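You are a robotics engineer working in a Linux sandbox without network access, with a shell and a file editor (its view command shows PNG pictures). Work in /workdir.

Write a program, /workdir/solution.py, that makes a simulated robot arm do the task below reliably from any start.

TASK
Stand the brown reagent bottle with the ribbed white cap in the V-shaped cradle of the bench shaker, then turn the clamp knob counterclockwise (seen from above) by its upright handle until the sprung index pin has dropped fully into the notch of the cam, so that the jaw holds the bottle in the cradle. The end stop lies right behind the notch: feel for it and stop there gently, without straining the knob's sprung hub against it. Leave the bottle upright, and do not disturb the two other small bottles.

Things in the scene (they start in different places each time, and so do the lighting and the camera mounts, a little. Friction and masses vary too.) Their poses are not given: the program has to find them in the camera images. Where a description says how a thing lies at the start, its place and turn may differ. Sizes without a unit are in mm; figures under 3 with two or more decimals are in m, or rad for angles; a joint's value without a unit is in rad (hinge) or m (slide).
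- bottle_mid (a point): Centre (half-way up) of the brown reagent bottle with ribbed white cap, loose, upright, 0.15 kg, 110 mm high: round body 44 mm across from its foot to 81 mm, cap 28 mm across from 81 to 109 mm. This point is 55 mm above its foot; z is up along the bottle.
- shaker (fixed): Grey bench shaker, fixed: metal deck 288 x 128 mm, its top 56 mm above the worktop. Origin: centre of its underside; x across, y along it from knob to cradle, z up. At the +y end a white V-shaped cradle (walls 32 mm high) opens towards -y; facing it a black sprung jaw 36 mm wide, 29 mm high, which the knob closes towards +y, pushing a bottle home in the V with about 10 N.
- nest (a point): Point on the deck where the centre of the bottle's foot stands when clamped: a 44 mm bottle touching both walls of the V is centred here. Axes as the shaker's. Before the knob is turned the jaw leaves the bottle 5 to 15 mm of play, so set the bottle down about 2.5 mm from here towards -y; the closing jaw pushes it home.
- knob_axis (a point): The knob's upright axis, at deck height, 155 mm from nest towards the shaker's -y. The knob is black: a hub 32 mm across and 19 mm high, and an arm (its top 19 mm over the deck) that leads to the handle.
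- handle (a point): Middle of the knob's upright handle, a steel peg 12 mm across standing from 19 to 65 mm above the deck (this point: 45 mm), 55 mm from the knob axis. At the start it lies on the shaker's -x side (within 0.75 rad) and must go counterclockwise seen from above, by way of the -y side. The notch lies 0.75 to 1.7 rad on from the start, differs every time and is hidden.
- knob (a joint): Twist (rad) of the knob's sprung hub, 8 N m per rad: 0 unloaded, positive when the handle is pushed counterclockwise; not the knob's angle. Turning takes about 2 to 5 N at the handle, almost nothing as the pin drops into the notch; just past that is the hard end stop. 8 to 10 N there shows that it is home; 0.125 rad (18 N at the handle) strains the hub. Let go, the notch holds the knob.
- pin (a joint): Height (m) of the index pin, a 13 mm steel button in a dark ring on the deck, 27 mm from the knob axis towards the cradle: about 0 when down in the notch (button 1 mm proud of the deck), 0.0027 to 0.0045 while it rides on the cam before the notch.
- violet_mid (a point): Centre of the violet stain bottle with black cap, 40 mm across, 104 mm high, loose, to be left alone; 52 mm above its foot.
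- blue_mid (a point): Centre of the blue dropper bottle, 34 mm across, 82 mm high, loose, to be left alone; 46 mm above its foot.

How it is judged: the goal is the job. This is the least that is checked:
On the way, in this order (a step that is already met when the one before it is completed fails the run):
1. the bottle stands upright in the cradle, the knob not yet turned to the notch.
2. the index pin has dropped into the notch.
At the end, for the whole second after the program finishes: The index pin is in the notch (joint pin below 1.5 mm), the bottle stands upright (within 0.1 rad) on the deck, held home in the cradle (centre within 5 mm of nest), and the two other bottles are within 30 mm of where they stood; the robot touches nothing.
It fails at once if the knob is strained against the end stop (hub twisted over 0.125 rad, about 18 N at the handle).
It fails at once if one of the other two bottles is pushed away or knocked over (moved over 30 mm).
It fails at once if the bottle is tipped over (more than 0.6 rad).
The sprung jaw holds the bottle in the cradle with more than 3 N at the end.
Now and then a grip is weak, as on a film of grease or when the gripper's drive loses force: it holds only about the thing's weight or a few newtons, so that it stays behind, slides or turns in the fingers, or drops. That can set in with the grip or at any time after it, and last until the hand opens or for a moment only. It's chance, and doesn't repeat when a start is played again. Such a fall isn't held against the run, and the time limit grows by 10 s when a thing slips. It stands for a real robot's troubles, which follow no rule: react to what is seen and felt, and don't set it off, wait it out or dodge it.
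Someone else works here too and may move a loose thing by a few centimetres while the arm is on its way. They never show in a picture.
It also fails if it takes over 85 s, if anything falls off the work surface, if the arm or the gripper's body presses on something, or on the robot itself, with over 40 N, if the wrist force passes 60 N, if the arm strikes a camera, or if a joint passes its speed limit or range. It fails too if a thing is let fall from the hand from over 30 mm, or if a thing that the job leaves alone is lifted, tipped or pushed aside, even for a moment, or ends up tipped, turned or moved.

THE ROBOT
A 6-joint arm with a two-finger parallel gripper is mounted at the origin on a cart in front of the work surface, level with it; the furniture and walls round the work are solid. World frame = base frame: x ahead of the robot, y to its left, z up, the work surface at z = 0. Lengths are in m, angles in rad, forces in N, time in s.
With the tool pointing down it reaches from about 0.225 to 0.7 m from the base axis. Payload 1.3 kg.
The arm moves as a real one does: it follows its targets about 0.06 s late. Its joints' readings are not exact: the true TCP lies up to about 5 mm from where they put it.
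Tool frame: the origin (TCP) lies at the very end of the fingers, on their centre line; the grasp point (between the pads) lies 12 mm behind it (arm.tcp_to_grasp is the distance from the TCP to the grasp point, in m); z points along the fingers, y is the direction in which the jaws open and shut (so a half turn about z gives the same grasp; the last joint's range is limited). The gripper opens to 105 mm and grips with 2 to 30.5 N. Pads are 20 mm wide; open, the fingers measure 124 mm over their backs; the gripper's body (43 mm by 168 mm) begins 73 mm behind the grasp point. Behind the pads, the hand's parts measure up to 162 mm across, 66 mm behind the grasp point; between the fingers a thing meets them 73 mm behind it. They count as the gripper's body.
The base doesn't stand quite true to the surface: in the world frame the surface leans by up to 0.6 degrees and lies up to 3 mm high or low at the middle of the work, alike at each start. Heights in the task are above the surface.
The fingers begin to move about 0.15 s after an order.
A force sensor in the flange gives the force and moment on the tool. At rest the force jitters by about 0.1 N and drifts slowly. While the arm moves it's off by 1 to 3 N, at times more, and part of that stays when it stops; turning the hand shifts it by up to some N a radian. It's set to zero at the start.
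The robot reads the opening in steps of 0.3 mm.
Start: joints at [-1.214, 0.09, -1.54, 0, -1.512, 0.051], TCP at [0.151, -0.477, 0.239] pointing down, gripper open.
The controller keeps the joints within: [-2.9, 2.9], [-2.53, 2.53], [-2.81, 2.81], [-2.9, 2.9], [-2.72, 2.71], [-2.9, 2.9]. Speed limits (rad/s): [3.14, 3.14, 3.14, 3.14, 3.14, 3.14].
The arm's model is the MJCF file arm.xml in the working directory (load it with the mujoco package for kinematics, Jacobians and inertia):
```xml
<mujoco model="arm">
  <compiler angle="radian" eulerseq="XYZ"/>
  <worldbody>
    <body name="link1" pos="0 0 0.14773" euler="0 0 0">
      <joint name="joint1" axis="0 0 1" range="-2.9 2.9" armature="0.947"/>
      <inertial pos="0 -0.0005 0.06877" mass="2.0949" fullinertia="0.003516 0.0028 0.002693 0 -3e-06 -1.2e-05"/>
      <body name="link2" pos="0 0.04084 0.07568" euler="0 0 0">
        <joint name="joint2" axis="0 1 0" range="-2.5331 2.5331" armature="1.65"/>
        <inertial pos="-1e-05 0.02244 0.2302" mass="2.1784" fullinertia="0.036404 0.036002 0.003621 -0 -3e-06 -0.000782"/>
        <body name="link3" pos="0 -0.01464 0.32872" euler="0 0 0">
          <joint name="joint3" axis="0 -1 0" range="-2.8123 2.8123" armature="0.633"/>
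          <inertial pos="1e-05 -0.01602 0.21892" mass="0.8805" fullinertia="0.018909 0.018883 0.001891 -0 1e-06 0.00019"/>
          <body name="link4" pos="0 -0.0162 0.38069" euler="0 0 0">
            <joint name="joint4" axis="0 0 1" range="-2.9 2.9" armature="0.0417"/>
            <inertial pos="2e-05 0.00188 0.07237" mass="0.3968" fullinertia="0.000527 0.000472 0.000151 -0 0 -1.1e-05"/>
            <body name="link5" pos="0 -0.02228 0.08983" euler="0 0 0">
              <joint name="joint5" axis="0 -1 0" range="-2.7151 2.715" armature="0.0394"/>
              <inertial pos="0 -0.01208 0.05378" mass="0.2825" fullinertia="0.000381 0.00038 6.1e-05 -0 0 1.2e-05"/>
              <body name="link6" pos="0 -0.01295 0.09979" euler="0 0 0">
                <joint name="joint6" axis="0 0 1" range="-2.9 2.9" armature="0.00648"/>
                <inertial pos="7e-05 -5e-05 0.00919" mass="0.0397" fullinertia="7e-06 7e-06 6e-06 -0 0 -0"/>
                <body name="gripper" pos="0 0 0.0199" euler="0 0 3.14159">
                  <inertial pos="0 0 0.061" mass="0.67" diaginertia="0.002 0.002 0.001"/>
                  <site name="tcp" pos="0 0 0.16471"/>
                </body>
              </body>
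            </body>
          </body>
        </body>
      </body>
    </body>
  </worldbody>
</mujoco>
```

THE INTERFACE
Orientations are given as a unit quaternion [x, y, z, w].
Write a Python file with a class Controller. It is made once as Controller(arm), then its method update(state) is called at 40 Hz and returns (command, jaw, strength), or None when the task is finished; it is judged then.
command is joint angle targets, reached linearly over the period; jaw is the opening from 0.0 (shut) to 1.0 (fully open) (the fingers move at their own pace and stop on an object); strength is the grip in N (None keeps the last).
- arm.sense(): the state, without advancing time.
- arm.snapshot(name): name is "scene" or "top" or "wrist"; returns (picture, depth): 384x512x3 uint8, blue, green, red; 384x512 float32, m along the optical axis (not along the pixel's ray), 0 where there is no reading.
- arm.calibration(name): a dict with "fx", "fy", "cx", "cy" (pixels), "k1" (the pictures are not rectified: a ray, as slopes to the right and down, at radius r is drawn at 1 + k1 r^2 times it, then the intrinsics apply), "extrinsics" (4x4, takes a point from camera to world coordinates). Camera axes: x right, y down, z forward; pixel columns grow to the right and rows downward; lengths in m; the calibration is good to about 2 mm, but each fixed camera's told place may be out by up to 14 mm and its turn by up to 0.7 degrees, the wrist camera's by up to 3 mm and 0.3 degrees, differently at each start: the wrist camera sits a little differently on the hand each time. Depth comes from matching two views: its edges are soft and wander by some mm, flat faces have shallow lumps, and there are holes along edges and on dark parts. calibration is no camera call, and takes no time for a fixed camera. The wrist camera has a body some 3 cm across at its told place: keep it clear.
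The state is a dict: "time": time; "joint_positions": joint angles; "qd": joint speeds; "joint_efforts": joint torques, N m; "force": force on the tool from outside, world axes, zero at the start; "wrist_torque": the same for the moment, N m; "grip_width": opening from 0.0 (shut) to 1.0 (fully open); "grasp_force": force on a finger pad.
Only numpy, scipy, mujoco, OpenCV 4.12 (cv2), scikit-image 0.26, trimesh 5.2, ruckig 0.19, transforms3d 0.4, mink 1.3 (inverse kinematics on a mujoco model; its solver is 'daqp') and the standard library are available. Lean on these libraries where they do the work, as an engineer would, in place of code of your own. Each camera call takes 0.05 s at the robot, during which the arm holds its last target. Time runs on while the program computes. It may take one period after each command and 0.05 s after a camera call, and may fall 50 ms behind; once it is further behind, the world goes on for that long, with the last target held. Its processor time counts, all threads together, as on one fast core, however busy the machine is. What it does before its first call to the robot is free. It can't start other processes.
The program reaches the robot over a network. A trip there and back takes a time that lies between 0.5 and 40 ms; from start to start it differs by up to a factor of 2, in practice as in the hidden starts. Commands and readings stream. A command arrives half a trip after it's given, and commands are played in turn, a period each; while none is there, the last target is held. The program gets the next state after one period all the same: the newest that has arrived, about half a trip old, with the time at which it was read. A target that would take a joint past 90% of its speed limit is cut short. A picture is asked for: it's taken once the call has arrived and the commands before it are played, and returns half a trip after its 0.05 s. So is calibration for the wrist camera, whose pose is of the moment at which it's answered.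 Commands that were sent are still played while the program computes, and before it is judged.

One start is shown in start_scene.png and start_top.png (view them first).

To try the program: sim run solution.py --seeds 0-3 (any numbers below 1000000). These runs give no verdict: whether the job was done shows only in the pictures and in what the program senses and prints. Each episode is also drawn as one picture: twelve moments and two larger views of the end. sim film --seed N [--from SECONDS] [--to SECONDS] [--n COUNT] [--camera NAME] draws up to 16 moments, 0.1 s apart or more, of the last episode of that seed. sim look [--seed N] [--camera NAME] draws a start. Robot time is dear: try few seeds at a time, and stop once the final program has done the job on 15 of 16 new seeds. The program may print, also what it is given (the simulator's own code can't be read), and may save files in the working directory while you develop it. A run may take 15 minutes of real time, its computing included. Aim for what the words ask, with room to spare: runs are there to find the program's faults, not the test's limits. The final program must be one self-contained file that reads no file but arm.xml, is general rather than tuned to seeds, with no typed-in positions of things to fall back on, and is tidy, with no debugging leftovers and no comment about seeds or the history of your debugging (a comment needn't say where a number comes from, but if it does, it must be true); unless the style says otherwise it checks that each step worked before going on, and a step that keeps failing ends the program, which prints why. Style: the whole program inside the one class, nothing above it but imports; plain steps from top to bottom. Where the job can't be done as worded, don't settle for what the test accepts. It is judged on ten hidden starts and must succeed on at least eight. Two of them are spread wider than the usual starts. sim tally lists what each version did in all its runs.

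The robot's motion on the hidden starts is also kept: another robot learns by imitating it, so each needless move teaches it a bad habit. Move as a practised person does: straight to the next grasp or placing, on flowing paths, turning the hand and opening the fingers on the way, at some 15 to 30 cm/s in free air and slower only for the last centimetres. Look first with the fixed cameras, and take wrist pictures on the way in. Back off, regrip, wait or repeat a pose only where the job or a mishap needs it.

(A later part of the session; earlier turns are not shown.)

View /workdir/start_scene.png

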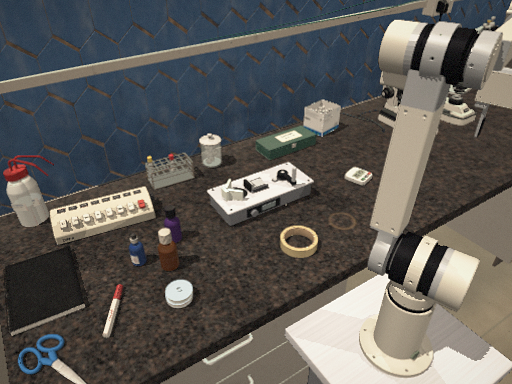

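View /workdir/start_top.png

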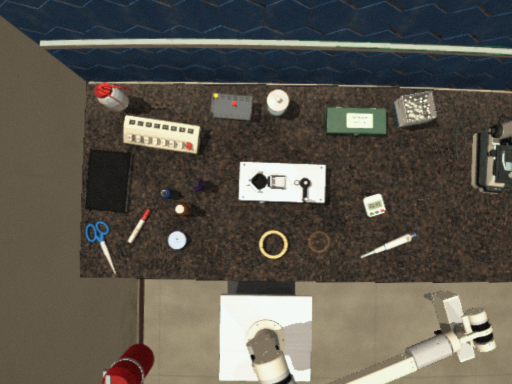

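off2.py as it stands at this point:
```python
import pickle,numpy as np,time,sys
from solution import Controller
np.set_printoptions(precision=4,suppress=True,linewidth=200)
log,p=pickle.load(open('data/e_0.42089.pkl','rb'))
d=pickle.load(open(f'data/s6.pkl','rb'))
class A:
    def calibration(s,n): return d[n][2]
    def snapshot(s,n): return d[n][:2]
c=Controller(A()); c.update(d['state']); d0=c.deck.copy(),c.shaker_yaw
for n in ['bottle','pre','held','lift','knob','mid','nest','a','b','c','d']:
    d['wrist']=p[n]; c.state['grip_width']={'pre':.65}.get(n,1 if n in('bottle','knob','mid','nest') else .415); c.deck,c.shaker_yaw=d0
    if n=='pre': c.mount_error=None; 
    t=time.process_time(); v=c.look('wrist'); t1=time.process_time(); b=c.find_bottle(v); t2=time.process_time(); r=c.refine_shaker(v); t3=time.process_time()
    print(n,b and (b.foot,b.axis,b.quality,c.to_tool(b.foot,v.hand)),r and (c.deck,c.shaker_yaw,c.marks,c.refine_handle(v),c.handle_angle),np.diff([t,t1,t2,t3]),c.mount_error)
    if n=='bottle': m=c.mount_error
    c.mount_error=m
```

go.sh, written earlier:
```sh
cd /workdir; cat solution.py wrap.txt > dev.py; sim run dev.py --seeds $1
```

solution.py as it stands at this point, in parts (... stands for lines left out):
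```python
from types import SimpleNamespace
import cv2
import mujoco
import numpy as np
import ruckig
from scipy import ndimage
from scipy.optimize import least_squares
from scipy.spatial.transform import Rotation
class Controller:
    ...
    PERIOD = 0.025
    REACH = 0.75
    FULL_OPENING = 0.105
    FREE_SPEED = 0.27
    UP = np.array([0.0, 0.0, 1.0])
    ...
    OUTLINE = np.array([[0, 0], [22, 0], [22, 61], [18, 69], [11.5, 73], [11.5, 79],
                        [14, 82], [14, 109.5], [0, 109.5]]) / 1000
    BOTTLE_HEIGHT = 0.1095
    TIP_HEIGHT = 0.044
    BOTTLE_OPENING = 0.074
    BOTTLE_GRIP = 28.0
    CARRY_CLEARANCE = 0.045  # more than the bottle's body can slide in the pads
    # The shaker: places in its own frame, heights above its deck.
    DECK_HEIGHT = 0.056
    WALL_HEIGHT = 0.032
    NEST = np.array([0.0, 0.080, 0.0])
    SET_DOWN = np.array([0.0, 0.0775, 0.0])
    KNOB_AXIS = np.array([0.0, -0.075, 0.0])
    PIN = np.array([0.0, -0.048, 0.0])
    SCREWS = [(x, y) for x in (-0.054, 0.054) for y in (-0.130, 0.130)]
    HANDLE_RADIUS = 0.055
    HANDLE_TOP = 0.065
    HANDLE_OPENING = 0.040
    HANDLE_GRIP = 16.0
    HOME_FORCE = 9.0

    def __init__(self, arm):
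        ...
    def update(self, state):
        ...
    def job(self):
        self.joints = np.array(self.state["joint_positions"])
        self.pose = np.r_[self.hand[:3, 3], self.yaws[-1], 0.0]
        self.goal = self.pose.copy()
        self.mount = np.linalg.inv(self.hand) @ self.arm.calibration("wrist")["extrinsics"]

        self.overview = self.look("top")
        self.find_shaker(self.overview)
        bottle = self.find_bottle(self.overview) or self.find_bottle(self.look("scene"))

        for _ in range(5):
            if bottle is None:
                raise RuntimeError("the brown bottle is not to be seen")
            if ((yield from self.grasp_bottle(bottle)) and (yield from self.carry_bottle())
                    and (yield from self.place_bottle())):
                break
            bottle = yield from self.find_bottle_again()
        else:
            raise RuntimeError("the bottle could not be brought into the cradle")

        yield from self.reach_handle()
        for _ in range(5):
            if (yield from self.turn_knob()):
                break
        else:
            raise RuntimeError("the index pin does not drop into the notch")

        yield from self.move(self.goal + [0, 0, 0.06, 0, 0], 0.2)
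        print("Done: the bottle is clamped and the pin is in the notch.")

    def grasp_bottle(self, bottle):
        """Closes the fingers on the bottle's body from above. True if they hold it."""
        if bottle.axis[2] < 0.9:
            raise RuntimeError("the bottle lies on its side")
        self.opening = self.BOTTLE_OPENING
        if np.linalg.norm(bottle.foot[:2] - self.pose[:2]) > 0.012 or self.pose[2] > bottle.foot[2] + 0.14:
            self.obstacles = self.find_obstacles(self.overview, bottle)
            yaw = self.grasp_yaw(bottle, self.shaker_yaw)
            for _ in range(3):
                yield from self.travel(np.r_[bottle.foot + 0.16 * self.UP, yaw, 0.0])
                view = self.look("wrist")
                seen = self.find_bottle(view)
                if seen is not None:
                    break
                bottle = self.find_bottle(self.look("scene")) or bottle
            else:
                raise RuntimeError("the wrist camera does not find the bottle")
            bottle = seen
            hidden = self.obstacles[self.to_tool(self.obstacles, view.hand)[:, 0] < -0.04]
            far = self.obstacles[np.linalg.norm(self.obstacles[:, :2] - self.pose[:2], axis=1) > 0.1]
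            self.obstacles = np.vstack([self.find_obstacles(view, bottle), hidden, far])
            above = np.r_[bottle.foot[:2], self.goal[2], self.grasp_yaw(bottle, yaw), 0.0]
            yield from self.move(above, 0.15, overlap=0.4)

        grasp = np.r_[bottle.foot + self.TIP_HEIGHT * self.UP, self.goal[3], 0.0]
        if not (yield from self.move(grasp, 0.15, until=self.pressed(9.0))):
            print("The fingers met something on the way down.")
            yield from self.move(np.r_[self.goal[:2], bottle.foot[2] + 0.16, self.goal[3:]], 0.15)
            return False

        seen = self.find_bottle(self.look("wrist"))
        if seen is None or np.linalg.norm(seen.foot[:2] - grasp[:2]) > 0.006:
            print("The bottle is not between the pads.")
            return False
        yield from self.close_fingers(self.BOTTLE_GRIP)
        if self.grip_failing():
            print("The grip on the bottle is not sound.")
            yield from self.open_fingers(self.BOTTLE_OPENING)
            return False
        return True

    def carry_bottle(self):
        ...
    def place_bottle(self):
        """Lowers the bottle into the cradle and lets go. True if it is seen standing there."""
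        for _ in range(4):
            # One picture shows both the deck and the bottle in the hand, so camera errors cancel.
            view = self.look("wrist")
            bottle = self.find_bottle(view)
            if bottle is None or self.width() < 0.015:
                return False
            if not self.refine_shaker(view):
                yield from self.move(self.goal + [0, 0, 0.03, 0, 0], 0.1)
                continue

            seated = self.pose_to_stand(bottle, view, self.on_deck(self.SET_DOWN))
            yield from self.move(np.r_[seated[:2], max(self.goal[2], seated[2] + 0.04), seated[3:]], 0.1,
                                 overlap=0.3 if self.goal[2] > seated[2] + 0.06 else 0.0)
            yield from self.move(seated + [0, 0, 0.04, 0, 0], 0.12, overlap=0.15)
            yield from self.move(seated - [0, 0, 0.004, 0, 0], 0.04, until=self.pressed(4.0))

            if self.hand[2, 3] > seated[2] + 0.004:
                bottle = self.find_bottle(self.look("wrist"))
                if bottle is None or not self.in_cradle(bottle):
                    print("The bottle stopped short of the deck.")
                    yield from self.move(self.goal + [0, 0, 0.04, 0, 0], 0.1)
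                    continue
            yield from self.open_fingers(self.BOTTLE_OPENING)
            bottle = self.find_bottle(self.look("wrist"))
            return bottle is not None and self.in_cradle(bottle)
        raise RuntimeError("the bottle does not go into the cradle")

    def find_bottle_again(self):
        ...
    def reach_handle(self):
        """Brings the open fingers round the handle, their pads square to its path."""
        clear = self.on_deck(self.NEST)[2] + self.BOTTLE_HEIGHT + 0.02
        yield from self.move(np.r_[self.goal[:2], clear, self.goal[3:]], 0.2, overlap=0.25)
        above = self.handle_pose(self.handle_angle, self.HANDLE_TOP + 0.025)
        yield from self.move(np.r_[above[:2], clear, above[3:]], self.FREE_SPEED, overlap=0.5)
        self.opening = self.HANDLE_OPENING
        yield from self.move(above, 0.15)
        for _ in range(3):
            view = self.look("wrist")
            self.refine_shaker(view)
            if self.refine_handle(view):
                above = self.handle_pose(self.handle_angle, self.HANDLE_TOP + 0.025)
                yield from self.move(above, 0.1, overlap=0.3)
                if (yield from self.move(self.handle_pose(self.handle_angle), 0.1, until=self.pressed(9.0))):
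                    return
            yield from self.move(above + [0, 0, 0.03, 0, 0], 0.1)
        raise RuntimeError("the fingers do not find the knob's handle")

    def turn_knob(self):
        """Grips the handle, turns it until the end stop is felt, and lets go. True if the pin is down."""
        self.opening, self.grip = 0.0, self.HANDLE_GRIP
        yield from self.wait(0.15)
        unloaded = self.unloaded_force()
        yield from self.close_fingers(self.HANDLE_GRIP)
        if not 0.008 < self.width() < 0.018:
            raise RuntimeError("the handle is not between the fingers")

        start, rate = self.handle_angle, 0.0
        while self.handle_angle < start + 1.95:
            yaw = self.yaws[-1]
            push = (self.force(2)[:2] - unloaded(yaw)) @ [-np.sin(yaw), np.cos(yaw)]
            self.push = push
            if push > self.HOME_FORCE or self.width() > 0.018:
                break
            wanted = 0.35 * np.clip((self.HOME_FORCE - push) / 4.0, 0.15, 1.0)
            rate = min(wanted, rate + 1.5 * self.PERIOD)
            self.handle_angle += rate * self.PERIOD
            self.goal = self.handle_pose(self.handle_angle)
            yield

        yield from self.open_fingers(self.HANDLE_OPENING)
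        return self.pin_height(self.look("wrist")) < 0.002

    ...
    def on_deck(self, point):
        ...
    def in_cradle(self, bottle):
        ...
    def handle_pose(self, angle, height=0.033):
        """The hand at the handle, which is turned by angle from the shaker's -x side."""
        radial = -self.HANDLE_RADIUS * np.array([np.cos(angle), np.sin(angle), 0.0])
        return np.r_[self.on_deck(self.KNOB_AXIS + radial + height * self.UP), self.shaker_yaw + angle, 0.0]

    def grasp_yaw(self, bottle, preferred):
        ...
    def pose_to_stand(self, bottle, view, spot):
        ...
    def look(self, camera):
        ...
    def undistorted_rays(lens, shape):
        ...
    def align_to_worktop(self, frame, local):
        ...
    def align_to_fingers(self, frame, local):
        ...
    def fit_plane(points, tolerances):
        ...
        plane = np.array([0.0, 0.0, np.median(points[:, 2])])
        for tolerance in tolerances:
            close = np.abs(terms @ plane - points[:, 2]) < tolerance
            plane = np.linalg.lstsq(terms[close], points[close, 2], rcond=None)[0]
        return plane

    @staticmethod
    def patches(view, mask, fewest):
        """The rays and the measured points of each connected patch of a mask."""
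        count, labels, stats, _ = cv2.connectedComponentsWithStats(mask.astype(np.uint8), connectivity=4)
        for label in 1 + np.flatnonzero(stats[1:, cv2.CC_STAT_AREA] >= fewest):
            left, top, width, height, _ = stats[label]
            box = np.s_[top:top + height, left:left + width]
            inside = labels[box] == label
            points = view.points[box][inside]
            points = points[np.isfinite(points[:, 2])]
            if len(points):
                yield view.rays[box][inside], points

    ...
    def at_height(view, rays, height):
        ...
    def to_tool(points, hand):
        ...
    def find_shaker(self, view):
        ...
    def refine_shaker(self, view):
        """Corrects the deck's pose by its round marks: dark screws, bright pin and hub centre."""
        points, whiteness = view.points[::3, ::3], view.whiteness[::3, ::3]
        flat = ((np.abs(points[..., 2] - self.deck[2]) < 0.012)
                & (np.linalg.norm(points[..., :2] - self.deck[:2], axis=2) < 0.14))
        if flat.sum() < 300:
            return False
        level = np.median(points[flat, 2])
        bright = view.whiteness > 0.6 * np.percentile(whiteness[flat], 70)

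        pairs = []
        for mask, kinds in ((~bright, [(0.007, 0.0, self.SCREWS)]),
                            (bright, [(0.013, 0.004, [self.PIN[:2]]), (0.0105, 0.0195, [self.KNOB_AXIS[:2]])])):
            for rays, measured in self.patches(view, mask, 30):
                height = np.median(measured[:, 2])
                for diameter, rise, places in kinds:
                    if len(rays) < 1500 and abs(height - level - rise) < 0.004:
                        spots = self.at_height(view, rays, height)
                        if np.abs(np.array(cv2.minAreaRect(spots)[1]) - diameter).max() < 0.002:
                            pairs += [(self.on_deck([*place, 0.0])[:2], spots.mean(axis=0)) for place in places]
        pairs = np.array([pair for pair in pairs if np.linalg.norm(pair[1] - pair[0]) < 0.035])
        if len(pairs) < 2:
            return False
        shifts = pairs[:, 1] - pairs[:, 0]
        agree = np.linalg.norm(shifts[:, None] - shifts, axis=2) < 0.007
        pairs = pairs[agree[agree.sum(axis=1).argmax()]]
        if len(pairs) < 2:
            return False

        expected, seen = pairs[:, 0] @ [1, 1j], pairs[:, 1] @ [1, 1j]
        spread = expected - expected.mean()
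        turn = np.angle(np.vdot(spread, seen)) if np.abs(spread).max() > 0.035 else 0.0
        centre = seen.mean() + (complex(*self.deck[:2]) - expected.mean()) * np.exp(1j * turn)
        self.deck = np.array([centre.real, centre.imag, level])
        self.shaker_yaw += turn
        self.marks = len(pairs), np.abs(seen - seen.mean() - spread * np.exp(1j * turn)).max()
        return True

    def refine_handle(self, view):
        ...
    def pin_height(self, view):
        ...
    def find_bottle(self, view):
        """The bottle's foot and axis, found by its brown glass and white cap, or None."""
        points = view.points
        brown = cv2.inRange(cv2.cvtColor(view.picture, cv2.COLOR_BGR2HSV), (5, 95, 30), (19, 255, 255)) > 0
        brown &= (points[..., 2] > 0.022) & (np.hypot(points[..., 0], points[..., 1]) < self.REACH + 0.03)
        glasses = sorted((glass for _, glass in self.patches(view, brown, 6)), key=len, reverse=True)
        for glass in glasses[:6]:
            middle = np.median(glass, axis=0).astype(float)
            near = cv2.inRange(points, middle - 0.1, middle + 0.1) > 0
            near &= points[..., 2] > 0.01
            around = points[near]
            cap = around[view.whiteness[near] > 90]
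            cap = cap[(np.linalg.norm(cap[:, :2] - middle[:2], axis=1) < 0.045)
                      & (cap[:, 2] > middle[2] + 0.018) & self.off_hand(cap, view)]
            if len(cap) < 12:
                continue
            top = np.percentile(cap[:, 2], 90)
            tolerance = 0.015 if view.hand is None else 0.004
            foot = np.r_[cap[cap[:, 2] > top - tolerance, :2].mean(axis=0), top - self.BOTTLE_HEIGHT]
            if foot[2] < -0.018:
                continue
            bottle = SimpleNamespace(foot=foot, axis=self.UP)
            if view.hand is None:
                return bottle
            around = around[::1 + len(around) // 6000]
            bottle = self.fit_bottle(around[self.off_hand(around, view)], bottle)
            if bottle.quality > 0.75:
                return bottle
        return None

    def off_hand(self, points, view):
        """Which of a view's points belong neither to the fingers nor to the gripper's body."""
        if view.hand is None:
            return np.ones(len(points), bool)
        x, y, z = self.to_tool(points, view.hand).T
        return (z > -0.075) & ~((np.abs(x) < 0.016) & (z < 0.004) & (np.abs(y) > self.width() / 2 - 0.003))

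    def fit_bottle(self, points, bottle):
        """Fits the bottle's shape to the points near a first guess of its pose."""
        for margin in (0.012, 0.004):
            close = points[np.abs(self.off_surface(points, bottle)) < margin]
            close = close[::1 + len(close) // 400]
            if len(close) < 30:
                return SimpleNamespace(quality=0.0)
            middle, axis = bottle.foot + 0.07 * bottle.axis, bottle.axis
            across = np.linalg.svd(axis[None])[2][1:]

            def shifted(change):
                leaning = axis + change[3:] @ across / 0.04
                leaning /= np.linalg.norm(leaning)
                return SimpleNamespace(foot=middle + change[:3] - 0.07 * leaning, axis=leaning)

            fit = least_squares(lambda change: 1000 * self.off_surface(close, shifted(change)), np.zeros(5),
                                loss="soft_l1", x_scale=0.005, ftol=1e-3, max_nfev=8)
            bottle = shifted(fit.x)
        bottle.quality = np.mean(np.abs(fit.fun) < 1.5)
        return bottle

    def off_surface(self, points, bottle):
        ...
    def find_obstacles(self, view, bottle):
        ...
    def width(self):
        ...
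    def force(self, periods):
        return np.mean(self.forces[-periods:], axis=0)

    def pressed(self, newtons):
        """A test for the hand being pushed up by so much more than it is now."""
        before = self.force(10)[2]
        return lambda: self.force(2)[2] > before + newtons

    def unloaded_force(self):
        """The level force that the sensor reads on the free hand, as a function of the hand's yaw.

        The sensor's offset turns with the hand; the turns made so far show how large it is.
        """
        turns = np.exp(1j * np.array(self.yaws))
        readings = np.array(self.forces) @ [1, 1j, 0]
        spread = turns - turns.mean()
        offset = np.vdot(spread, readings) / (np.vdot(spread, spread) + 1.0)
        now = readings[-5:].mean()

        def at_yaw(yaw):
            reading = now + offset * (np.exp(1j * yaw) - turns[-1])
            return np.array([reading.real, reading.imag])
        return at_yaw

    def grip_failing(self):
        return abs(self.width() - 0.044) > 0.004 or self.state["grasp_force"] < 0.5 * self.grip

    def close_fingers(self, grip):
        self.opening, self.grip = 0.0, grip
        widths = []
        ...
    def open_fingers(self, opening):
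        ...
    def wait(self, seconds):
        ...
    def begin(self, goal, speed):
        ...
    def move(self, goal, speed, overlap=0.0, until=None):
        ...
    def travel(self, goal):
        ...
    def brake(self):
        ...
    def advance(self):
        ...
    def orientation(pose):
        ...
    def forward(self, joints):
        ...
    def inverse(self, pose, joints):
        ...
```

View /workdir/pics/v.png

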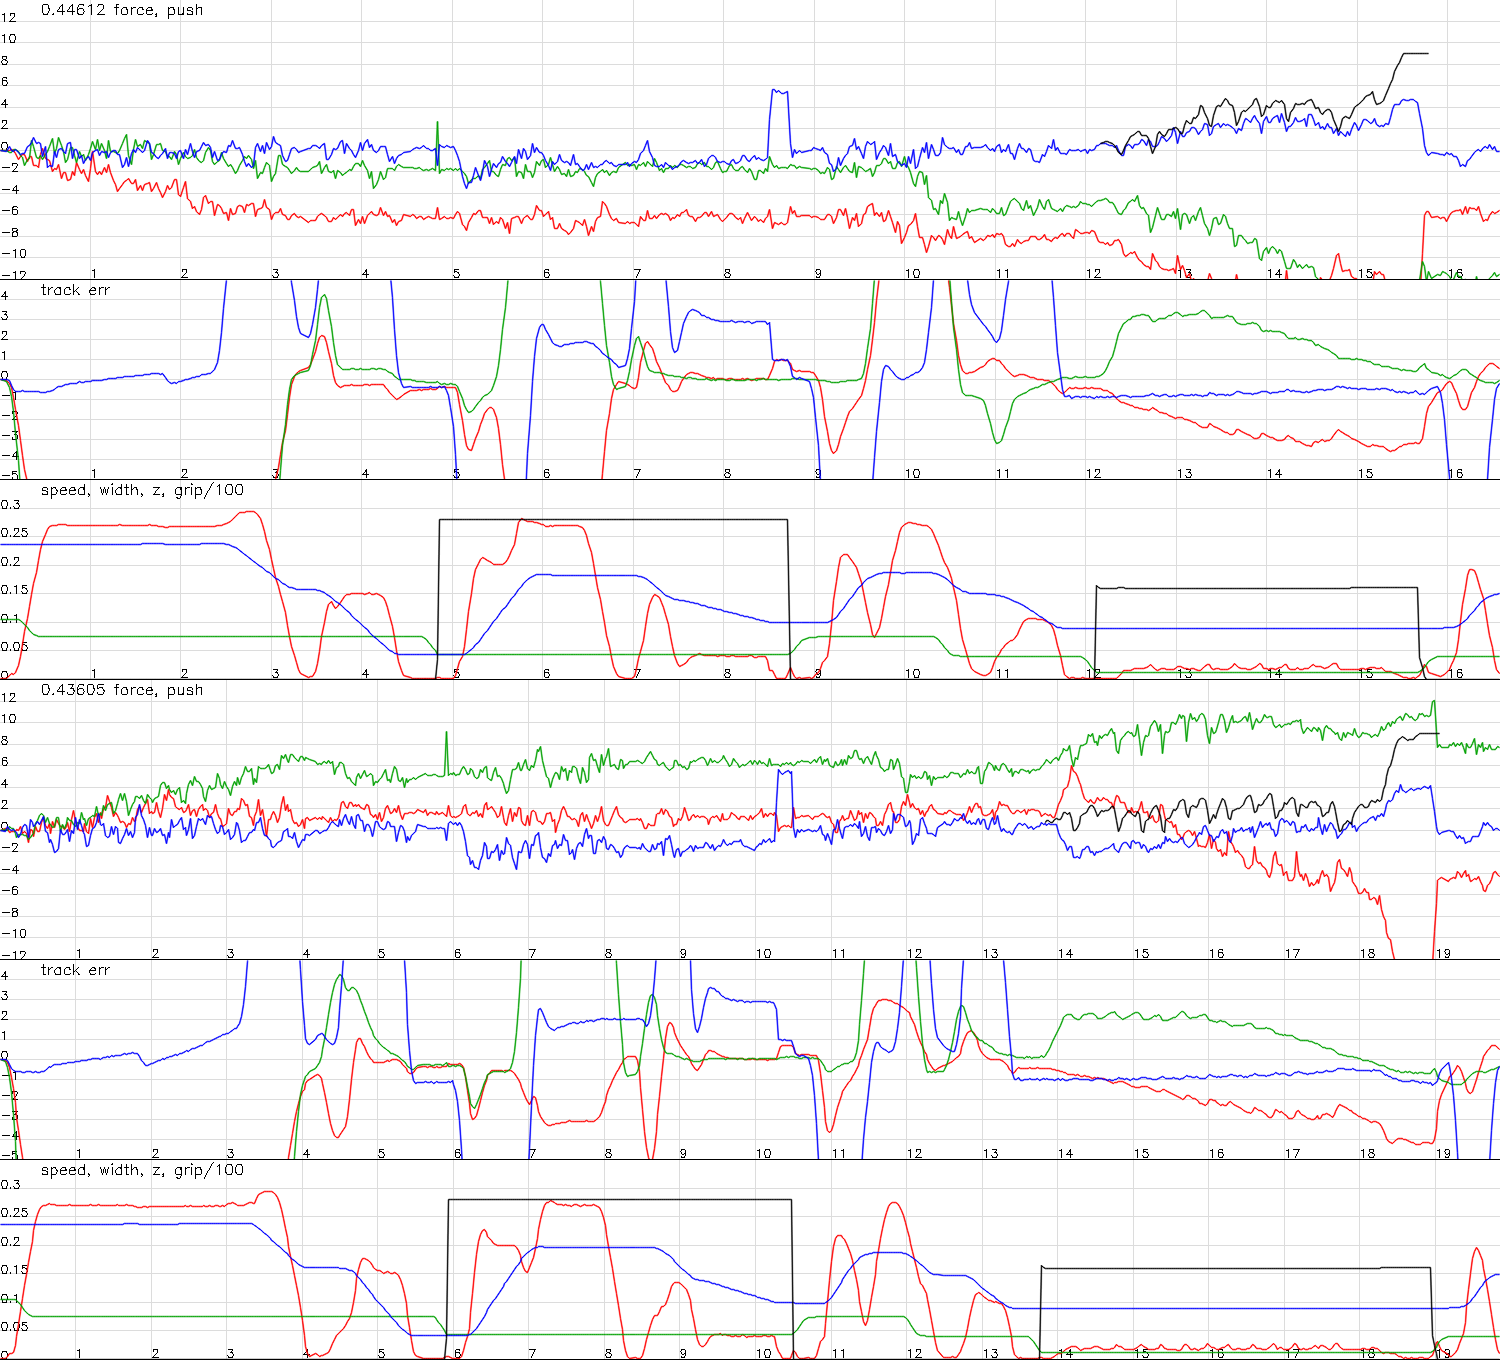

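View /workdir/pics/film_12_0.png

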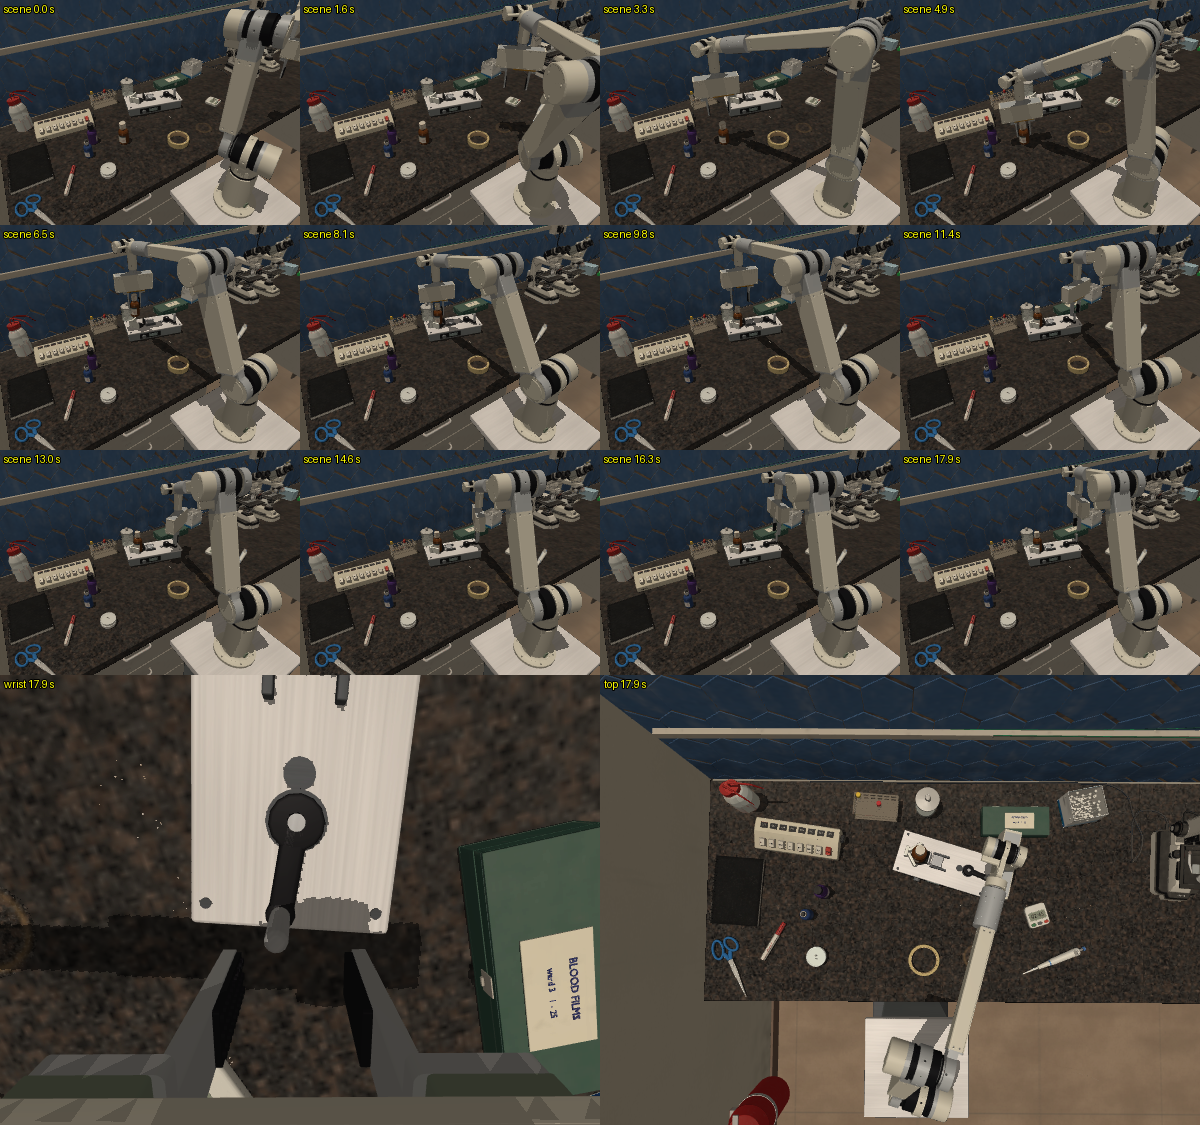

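```bash
cd /workdir; cat > ed.py <<'E'
def edit(pairs,f='/workdir/solution.py'):
    s=open(f).read()
    for a,b in pairs:
        assert s.count(a)==1,(s.count(a),a)
        s=s.replace(a,b)
    open(f,'w').write(s)
E
python3 - <<'E'
from ed import edit
edit([
('''            bottle = self.fit_bottle(around[self.off_hand(around, view)], bottle)''','''            bottle = self.fit_bottle(around[self.off_hand(around, view) & self.off_cradle(around)], bottle)'''),
('''    def fit_bottle(self''','''    def off_cradle(self, points):
        offset = points - self.on_deck(self.NEST)
        return (np.linalg.norm(offset[:, :2], axis=1) > 0.055) | (offset[:, 2] > self.WALL_HEIGHT + 0.004)

    def fit_bottle(self'''),
('def patches(view, mask, fewest):','def patches(view, mask, fewest, most=np.inf):'),
('''        for label in 1 + np.flatnonzero(stats[1:, cv2.CC_STAT_AREA] >= fewest):''','''        areas = stats[1:, cv2.CC_STAT_AREA]
        for label in 1 + np.flatnonzero((areas >= fewest) & (areas <= most)):'''),
('count, labels, stats, _ =','_, labels, stats, _ ='),
('''        bright = view.whiteness > 0.6 * np.percentile(whiteness[flat], 70)

        pairs = []
        for mask, kinds in ((~bright, [(0.007, 0.0, self.SCREWS)]),
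                            (bright, [(0.013, 0.004, [self.PIN[:2]]), (0.0105, 0.0195, [self.KNOB_AXIS[:2]])])):
            for rays, measured in self.patches(view, mask, 30):
                height = np.median(measured[:, 2])
                for diameter, rise, places in kinds:
                    if len(rays) < 1500 and abs(height - level - rise) < 0.004:
                        spots = self.at_height(view, rays, height)
                        if np.abs(np.array(cv2.minAreaRect(spots)[1]) - diameter).max() < 0.002:
                            pairs += [(self.on_deck([*place, 0.0])[:2], spots.mean(axis=0)) for place in places]
        pairs = np.array([pair for pair in pairs if np.linalg.norm(pair[1] - pair[0]) < 0.035])
        if len(pairs) < 2:
''','''        white = np.percentile(whiteness[flat], 80)

        places, found = self.on_deck(self.MARKS[:, :3])[:, :2], {}
        for share in (0.6, 0.4, 0.25):  # the lower thresholds find the marks that lie in shadow
            bright = view.whiteness > share * white
            for rays, measured in [*self.patches(view, bright, 30, 1500), *self.patches(view, ~bright, 30, 400)]:
                height = np.median(measured[:, 2])
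                spots = self.at_height(view, rays, height)
                size = np.array(cv2.minAreaRect(spots)[1])
                fits = ((np.abs(height - level - self.MARKS[:, 2]) < 0.004)
                        & (np.abs(size - self.MARKS[:, 3:]).max(axis=1) < 0.002)
                        & (np.linalg.norm(places - spots.mean(axis=0), axis=1) < 0.05))
                for mark in np.flatnonzero(fits):
                    others = found.setdefault(mark, [])
                    if all(np.linalg.norm(other - spots.mean(axis=0)) > 0.004 for other in others):
                        others.append(spots.mean(axis=0))
        pairs = np.array([(places[mark], spot) for mark in found for spot in found[mark]])
        if len(found) < 2:
'''),
('''        pairs = pairs[agree[agree.sum(axis=1).argmax()]]
        if len(pairs) < 2:''','''        pairs = pairs[agree[agree.sum(axis=1).argmax()]]
        if len(np.unique(pairs[:, 0], axis=0)) < 2:'''),
('''    SCREWS = [(x, y) for x in (-0.054, 0.054) for y in (-0.130, 0.130)]
''','''    # Round marks as (x, y, height, diameter): four screws, the pin, the centre of the hub.
    MARKS = np.array([[54, 130, 0, 7], [-54, 130, 0, 7], [54, -130, 0, 7], [-54, -130, 0, 7],
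                      [0, -48, 4, 13], [0, -75, 19.5, 10.5]]) / 1000
'''),
('''0.12, overlap=0.15)''','''0.12, overlap=0.22)'''),
('''0.2, overlap=0.25)
        above = self.handle''','''0.2, overlap=0.42)
        above = self.handle'''),
('''            bottle = seen
            hidden''','''            shift = np.r_[seen.foot[:2] - bottle.foot[:2], 0.0]
            if bottle.view is self.overview and np.linalg.norm(shift) < 0.022:
                # So small a difference is the top camera's error, which holds for all it showed.
                self.deck, self.obstacles = self.deck + shift, self.obstacles + shift
            bottle = seen
            hidden'''),
('''            if view.hand is None:
                return bottle
            around = around[::1 + len(around) // 6000]
            bottle = self.fit_bottle(around[self.off_hand(around, view) & self.off_cradle(around)], bottle)
            if bottle.quality > 0.75:
                return bottle
''','''            if view.hand is not None:
                around = around[::1 + len(around) // 6000]
                bottle = self.fit_bottle(around[self.off_hand(around, view) & self.off_cradle(around)], bottle)
            if view.hand is None or bottle.quality > 0.75:
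                bottle.view = view
                return bottle
'''),
('''        self.opening, self.grip = 0.0, self.HANDLE_GRIP
        yield from self.wait(0.15)
        unloaded = self.unloaded_force()
''','''        self.opening, self.grip = 0.0, self.HANDLE_GRIP
        yield from self.wait(0.15)  # the sensor is read at rest before the fingers start to move
        unloaded = self.level_force(5)
'''),
('''        start, rate = self.handle_angle, 0.0
        while self.handle_angle < start + 1.95:
            yaw = self.yaws[-1]
            push = (self.force(2)[:2] - unloaded(yaw)) @ [-np.sin(yaw), np.cos(yaw)]
            self.push = push
            if push > self.HOME_FORCE or self.width() > 0.018:
                break
''','''        gripped, rate, pushes = self.width(), 0.0, []
        while self.handle_angle < last_angle:
            heading = self.shaker_yaw + self.handle_angle
            push = (self.level_force(2) - unloaded) @ [-np.sin(heading), np.cos(heading)]
            pushes.append(push)
            if push > self.HOME_FORCE or push - min(pushes[-30:]) > self.HOME_FORCE + 2.0:
                break
            if self.width() > gripped + 0.003:
                print("The handle is forcing the fingers apart: gripping again.")
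                break
'''),
('def turn_knob(self):','def turn_knob(self, last_angle):'),
('''        for _ in range(5):
            if (yield from self.turn_knob()):''','''        self.measure_sensor_offset()
        last_angle = self.handle_angle + 1.95
        for _ in range(5):
            if (yield from self.turn_knob(last_angle)):'''),
('''        return np.r_[self.on_deck(self.KNOB_AXIS + radial + height * self.UP), self.shaker_yaw + angle, 0.0]
''','''        place = self.on_deck(self.KNOB_AXIS + radial + height * self.UP)
        last_joint_limit = np.arctan2(place[1], place[0]) + 2.75
        return np.r_[place, min(self.shaker_yaw + angle, last_joint_limit), 0.0]
'''),
('''        print("Done: the bottle''','''        for camera in ("scene", "top"):
            bottle = self.find_bottle(self.look(camera))
            if bottle and bottle.axis[2] > 0.9 and np.linalg.norm(bottle.foot - self.on_deck(self.NEST)) < 0.035:
                break
        else:
            raise RuntimeError("the knob is home, but the bottle is not seen in the cradle")
        print("Done: the bottle'''),
])
s=open('solution.py').read()
a=s.index('    def unloaded_force'); b=s.index('    def grip_failing')
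s=s[:a]+'''    def measure_sensor_offset(self):
        """The force sensor's offset turns with the hand; the turns made so far show how large it is."""
        turns = np.exp(1j * np.array(self.yaws))
        spread = turns - turns.mean()
        self.sensor_offset = np.vdot(spread, np.array(self.forces) @ [1, 1j, 0]) / (np.vdot(spread, spread) + 1.0)

    def level_force(self, periods):
        """The horizontal force on the hand, without the part that turning the hand brings in."""
        offset = self.sensor_offset * np.exp(1j * self.yaws[-1])
        return self.force(periods)[:2] - [offset.real, offset.imag]

'''+s[b:]
open('solution.py','w').write(s)
E
python3 off2.py | sed 's/np.float64//g' | cut -c1-400; sh go.sh 2-7
```

```text
bottle (array([0.6353, 0.1594, 0.0018]), array([-0.0115,  0.0125,  0.9999]), (0.9314720812182741), array([-0.0014, -0.0015,  0.1692])) False [0.0101 0.0147 0.0212] [0.0005 0.0012 0.    ]
pre (array([0.6317, 0.1585, 0.0016]), array([-0.0113,  0.0076,  0.9999]), (0.9770992366412213), array([-0.0047,  0.0001,  0.0483])) False [0.0067 0.0163 0.0006] [0.004  0.0003 0.    ]
held (array([0.6351, 0.1582, 0.0016]), array([-0.0111,  0.0047,  0.9999]), (0.9895287958115183), array([-0.0013,  0.0005,  0.0483])) False [0.0011 0.0151 0.0006] [0.0005 0.0012 0.    ]
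lift (array([0.6378, 0.1585, 0.1066]), array([-0.0247, -0.0015,  0.9997]), (0.9912536443148688), array([ 0.0026, -0.    ,  0.0612])) (array([ 0.591 , -0.0889,  0.0596]), (-0.08705468904241111), (2, (0.00020464534508329887)), False, (0.5387479811010962)) [0.0011 0.0128 0.0206] [0.0005 0.0012 0.    ]
knob None (array([ 0.5887, -0.087 ,  0.0587]), (-0.08923115212821767), (4, (0.0005822503255544946)), True, (0.5294306244030144)) [0.001  0.0019 0.0171] [0.0005 0.0012 0.    ]
mid None (array([ 0.5888, -0.0879,  0.0587]), (-0.08948330355161098), (6, (0.0015275746783079544)), False, (0.5294306244030144)) [0.001  0.0052 0.0163] [0.0005 0.0012 0.    ]
nest None (array([ 0.5894, -0.0886,  0.0589]), (-0.08797572129850639), (3, (0.0009331197868125618)), False, (0.5294306244030144)) [0.0011 0.0093 0.0168] [0.0005 0.0012 0.    ]
a (array([ 0.5575, -0.0159,  0.0995]), array([-0.0262,  0.0049,  0.9996]), (0.9876160990712074), array([0.0021, 0.0004, 0.0612])) (array([ 0.5891, -0.0883,  0.0587]), (-0.08859273860863233), (4, (0.0008367625560910707)), False, (0.5294306244030144)) [0.0012 0.0146 0.0173] [0.0005 0.0012 0.    ]
b (array([ 0.5971, -0.019 ,  0.099 ]), array([-0.03  ,  0.0005,  0.9996]), (0.9814241486068112), array([0.0025, 0.    , 0.0612])) (array([ 0.5896, -0.0883,  0.0591]), (-0.08907822610768691), (3, (0.0008997881150215845)), False, (0.5294306244030144)) [0.001  0.013  0.0194] [0.0005 0.0012 0.    ]
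c (array([ 0.5969, -0.0208,  0.099 ]), array([-0.026 ,  0.0199,  0.9995]), (0.9754601226993865), array([ 0.0027, -0.0002,  0.0612])) (array([ 0.5897, -0.0878,  0.0592]), (-0.0894195502329344), (3, (0.0008262981174384651)), False, (0.5294306244030144)) [0.0011 0.0129 0.0208] [0.0005 0.0012 0.    ]
d (array([0.5972, 0.013 , 0.0987]), array([0.0034, 0.028 , 0.9996]), (0.9752321981424149), array([0.0023, 0.0005, 0.0612])) (array([ 0.5902, -0.0882,  0.059 ]), (-0.08818518367771319), (2, (0.0003178102575386121)), False, (0.5294306244030144)) [0.0013 0.0123 0.0198] [0.0005 0.0012 0.    ]
seed 2: ran (18.87 s)
  peaks (forces smoothed over 0.04 s; joint_speed as a share of its limit): {'wrist_N': 11.8, 'joint_speed': 0.31}; upsets: ['reagent_amber was moved 19 mm at 3.2 s']
  printed:
      shaker [ 0.4884 -0.0526  0.056 ] -0.250 0.280
      bottle (array([0.4914, 0.2616, 0.0005], dtype=float32), array([0., 0., 1.]), -1.0, '') 4 ms
    0.00 grasp_bottle
      bottle (array([ 0.5078,  0.251 , -0.0026]), array([0.004 , 0.0118, 0.9999]), 0.91, array([0.0199, 0.005 , 0.1632])) 16 ms
      bottle (array([ 0.5092,  0.2517, -0.0024]), array([-0.0158,  0.0118,  0.9998]), 0.98, array([ 0.0015, -0.0015,  0.0428])) 16 ms
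    5.28 carry_bottle
      bottle (array([0.5255, 0.0117, 0.1354]), array([-0.0151,  0.0089,  0.9998]), 0.98, array([0.0011, 0.0003, 0.0428])) 11 ms
      shaker True [ 0.4899 -0.0564  0.0553] -0.250 (4, np.float64(0.00043854873390844094))
    7.16 place_bottle
      bottle (array([0.5099, 0.0182, 0.0545]), array([-0.0073,  0.0162,  0.9998]), 0.97, array([0.0013, 0.0008, 0.0419])) 16 ms
      from nest [ 0.9638 -2.8382 -0.8595]
    9.31 reach_handle
      shaker True [ 0.4901 -0.0552  0.0544] -0.248 (4, np.float64(0.0002903043817252195))
      handle True 0.233 mount [-0.0016  0.0008  0.    ]
    11.96 turn_knob
      pin 0.78 mm angle 1.544
    16.76 move
      bottle (array([0.4989, 0.0279, 0.0535], dtype=float32), array([0., 0., 1.]), -1.0, '') 0 ms
    Done: the bottle is clamped and the pin is in the notch.
    17.52 
    tag 0.42914
seed 3: ran (20.27 s)
  peaks (forces smoothed over 0.04 s; joint_speed as a share of its limit): {'wrist_N': 11.18, 'joint_speed': 0.25}; upsets: ['reagent_amber was moved 25 mm at 2.6 s']
  printed:
      shaker [ 0.6025 -0.1611  0.056 ] 0.021 -0.465
      bottle (array([ 0.51  ,  0.2347, -0.0036], dtype=float32), array([0., 0., 1.]), -1.0, '') 4 ms
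    0.00 grasp_bottle
      bottle (array([ 0.5007,  0.2533, -0.    ]), array([-0.0072,  0.0033,  1.    ]), 0.96, array([-0.0081, -0.019 ,  0.1573])) 16 ms
      bottle (array([ 0.5004,  0.2527, -0.0002]), array([-0.0035,  0.0097,  0.9999]), 0.97, array([0.0006, 0.001 , 0.0431])) 16 ms
    5.23 carry_bottle
      bottle (array([ 0.5918, -0.0652,  0.1348]), array([-0.0068, -0.0018,  1.    ]), 0.99, array([ 0.0002, -0.0001,  0.0432])) 13 ms
      shaker True [ 0.607  -0.1644  0.0583] 0.024 (3, np.float64(0.0007653308741430163))
    7.43 place_bottle
      bottle (array([ 0.6059, -0.0876,  0.0574]), array([-0.0073,  0.0071,  0.9999]), 0.98, array([0.0007, 0.0005, 0.0425])) 16 ms
      from nest [ 0.7698 -3.1688 -0.8947]
    9.56 reach_handle
      shaker True [ 0.6071 -0.1636  0.0583] 0.025 (3, np.float64(0.0012500919546899396))
      handle True -0.411 mount [0.0009 0.0005 0.    ]
    12.12 turn_knob
      pin 1.03 mm angle 1.396
    18.17 move
      bottle (array([ 0.6009, -0.0705,  0.0512], dtype=float32), array([0., 0., 1.]), -1.0, '') 4 ms
    Done: the bottle is clamped and the pin is in the notch.
    18.92 
    tag 0.44349
seed 4: ran (18.4 s)
  peaks (forces smoothed over 0.04 s; joint_speed as a share of its limit): {'wrist_N': 11.37, 'joint_speed': 0.24}
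  printed:
      shaker [0.585  0.0073 0.056 ] -0.263 -0.013
      bottle (array([ 0.532 ,  0.2641, -0.0012], dtype=float32), array([0., 0., 1.]), -1.0, '') 4 ms
    0.00 grasp_bottle
      bottle (array([ 0.538 ,  0.2612, -0.0046]), array([-0.0054,  0.0223,  0.9997]), 0.94, array([0.0074, 0.0006, 0.1641])) 12 ms
      bottle (array([ 0.5381,  0.2622, -0.0042]), array([-0.0104,  0.011 ,  0.9999]), 0.98, array([ 0.0004, -0.0014,  0.0425])) 16 ms
    5.31 carry_bottle
      bottle (array([0.6113, 0.0785, 0.1353]), array([-0.0164,  0.0086,  0.9998]), 0.98, array([0.0003, 0.0004, 0.0427])) 12 ms
      shaker True [0.5981 0.0002 0.0534] -0.249 (3, np.float64(0.0003190484069437699))
    7.01 place_bottle
      bottle (array([0.6179, 0.0752, 0.0527]), array([-0.0127,  0.0079,  0.9999]), 0.98, array([0.0004, 0.0003, 0.042 ])) 16 ms
      from nest [ 0.6592 -2.4188 -0.7555]
    9.02 reach_handle
      shaker True [0.5974 0.0017 0.0528] -0.250 (4, np.float64(0.00027670740266858723))
      handle True 0.026 mount [0.0012 0.0004 0.    ]
    11.60 turn_knob
      pin 1.04 mm angle 1.339
    16.30 move
      bottle (array([0.6143, 0.0876, 0.0533], dtype=float32), array([0., 0., 1.]), -1.0, '') 4 ms
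    Done: the bottle is clamped and the pin is in the notch.
    17.05 
    tag 0.43992
seed 5: ran (21.02 s)
  peaks (forces smoothed over 0.04 s; joint_speed as a share of its limit): {'wrist_N': 11.14, 'joint_speed': 0.25}
  printed:
      shaker [ 0.5598 -0.0799  0.056 ] -0.149 -0.591
      bottle (array([ 0.592 ,  0.3382, -0.0047], dtype=float32), array([0., 0., 1.]), -1.0, '') 4 ms
    0.00 grasp_bottle
      bottle (array([ 0.5913,  0.3412, -0.0039]), array([0.    , 0.0065, 1.    ]), 0.94, array([-0.0018, -0.0019,  0.1624])) 12 ms
      bottle (array([ 0.5916,  0.3406, -0.0035]), array([-0.0096,  0.0142,  0.9999]), 0.97, array([0.0009, 0.0001, 0.0423])) 16 ms
    5.66 carry_bottle
      bottle (array([ 0.5719, -0.0006,  0.1355]), array([-0.0119,  0.0096,  0.9999]), 0.98, array([0.0008, 0.0007, 0.0423])) 16 ms
      shaker True [ 0.5693 -0.0845  0.054 ] -0.142 (3, np.float64(0.00011547530150755311))
    7.91 place_bottle
      bottle (array([ 0.5811, -0.0079,  0.0539]), array([-0.0055,  0.009 ,  0.9999]), 0.97, array([0.0008, 0.0006, 0.0413])) 15 ms
      from nest [ 0.8229 -2.5036 -0.0722]
    9.98 reach_handle
      shaker True [ 0.5696 -0.083   0.0537] -0.146 (3, np.float64(0.0001965945338104034))
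      handle True -0.470 mount [0.0024 0.001  0.    ]
    12.62 turn_knob
      pin 0.96 mm angle 1.356
    18.92 move
      bottle (array([0.5894, 0.003 , 0.0526], dtype=float32), array([0., 0., 1.]), -1.0, '') 0 ms
    Done: the bottle is clamped and the pin is in the notch.
    19.68 
    tag 0.41668
seed 6: ran (19.1 s)
  peaks (forces smoothed over 0.04 s; joint_speed as a share of its limit): {'wrist_N': 10.81, 'joint_speed': 0.4}
  printed:
      shaker [ 0.5769 -0.0801  0.056 ] -0.085 0.539
      bottle (array([ 0.6218,  0.1716, -0.0032], dtype=float32), array([0., 0., 1.]), -1.0, '') 4 ms
    0.00 grasp_bottle
      bottle (array([0.6346, 0.1593, 0.0018]), array([-0.0077,  0.0089,  0.9999]), 0.93, array([0.0145, 0.0114, 0.1564])) 12 ms
      bottle (array([0.6352, 0.1593, 0.0015]), array([-0.014 ,  0.0095,  0.9999]), 0.99, array([ 0.001 , -0.0006,  0.0432])) 16 ms
    5.23 carry_bottle
    The grip gave way in the lift: setting the bottle down.
      5.46 weak True 6.9 N 43.9 mm
      5.73 weak False 6.7 N 43.9 mm
      bottle (array([0.6351, 0.1584, 0.0016]), array([-0.0104,  0.0073,  0.9999]), 0.98, array([0.0005, 0.0006, 0.0444])) 12 ms
    6.03 grasp_bottle
      bottle (array([0.6352, 0.1583, 0.0015]), array([-0.012 ,  0.0086,  0.9999]), 0.99, array([0.0004, 0.0009, 0.0447])) 16 ms
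    6.74 carry_bottle
      bottle (array([ 0.5965, -0.0162,  0.1371]), array([-0.0086,  0.0055,  0.9999]), 0.98, array([0.0001, 0.0005, 0.0447])) 12 ms
      shaker True [ 0.5893 -0.0883  0.0592] -0.089 (3, np.float64(0.0008232455878325126))
    8.57 place_bottle
      bottle (array([ 0.5975, -0.0118,  0.058 ]), array([-0.0108,  0.0112,  0.9999]), 0.98, array([0.0008, 0.001 , 0.0439])) 16 ms
      from nest [ 1.3547 -3.0873 -1.2132]
    10.52 reach_handle
      shaker True [ 0.5887 -0.0873  0.059 ] -0.088 (4, np.float64(0.0005632961101094633))
      handle True 0.518 mount [0.0007 0.0012 0.    ]
    13.15 turn_knob
      pin 1.05 mm angle 1.491
    17.00 move
      bottle (array([0.6033, 0.0031, 0.0525], dtype=float32), array([0., 0., 1.]), -1.0, '') 4 ms
    Done: the bottle is clamped and the pin is in the notch.
    17.75 
    tag 0.42089
seed 7: ran (22.52 s)
  peaks (forces smoothed over 0.04 s; joint_speed as a share of its limit): {'wrist_N': 3.75, 'joint_speed': 0.39}
  printed:
      shaker [ 0.5831 -0.1021  0.056 ] -0.169 0.012
      bottle (array([ 0.4898,  0.2545, -0.0021], dtype=float32), array([0., 0., 1.]), -1.0, '') 4 ms
    0.00 grasp_bottle
      bottle (array([ 0.507 ,  0.2513, -0.0023]), array([ 0.0002, -0.0071,  1.    ]), 0.92, array([0.0179, 0.    , 0.1613])) 12 ms
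      bottle (array([ 0.5071,  0.2507, -0.0013]), array([-0.0032,  0.0111,  0.9999]), 0.97, array([0.0007, 0.0002, 0.042 ])) 12 ms
    5.26 carry_bottle
      bottle None 4 ms
    7.36 find_bottle_again
      bottle (array([ 0.6142, -0.031 ,  0.06  ]), array([ 0.0029, -0.0345,  0.9994]), 0.95, array([0.0007, 0.0017, 0.1179])) 16 ms
    7.72 grasp_bottle
      bottle None 8 ms
    The bottle is not between the pads.
      bottle None 4 ms
    8.59 find_bottle_again
      bottle (array([ 0.6133, -0.0262,  0.0554]), array([-0.0066,  0.0129,  0.9999]), 0.94, array([-0.0017, -0.0047,  0.1737])) 12 ms
    9.72 grasp_bottle
      bottle (array([ 0.614 , -0.0266,  0.0556]), array([-0.0178,  0.0131,  0.9998]), 0.93, array([ 0.0009, -0.0007,  0.1601])) 12 ms
      bottle None 8 ms
    The bottle is not between the pads.
      bottle None 8 ms
    12.21 find_bottle_again
      bottle (array([ 0.6135, -0.0261,  0.0555]), array([-0.0098,  0.0168,  0.9998]), 0.92, array([-0.0005,  0.0001,  0.1735])) 12 ms
    13.36 grasp_bottle
      bottle (array([ 0.614 , -0.0257,  0.0555]), array([-0.0158,  0.0059,  0.9999]), 0.95, array([-0.0009, -0.0006,  0.162 ])) 12 ms
      bottle (array([ 0.613 , -0.0258,  0.0562]), array([0.0013, 0.0036, 1.    ]), 0.96, array([-0.0004, -0.0002,  0.0425])) 12 ms
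    17.07 carry_bottle
      bottle None 4 ms
    18.80 find_bottle_again
      bottle (array([ 0.6135, -0.0305,  0.06  ]), array([-0.0187,  0.0186,  0.9997]), 0.97, array([-0.0004,  0.0017,  0.1183])) 16 ms
    19.15 grasp_bottle
      bottle None 4 ms
    The bottle is not between the pads.
      bottle None 8 ms
    20.02 find_bottle_again
      bottle (array([ 0.6101, -0.0291,  0.0555]), array([-0.0088,  0.0095,  0.9999]), 0.93, array([-0.0036, -0.0007,  0.1734])) 12 ms
    Stopped: the bottle could not be brought into the cradle
    21.16 
    tag 0.43537
seed 2 drawn, picture: /workdir/pics/film_18_2.png
seed 3 drawn, picture: /workdir/pics/film_18_3.png
seed 4 drawn, picture: /workdir/pics/film_18_4.png
seed 5 drawn, picture: /workdir/pics/film_18_5.png
seed 6 drawn, picture: /workdir/pics/film_18_6.png
seed 7 drawn, picture: /workdir/pics/film_18_7.png
6 run
```

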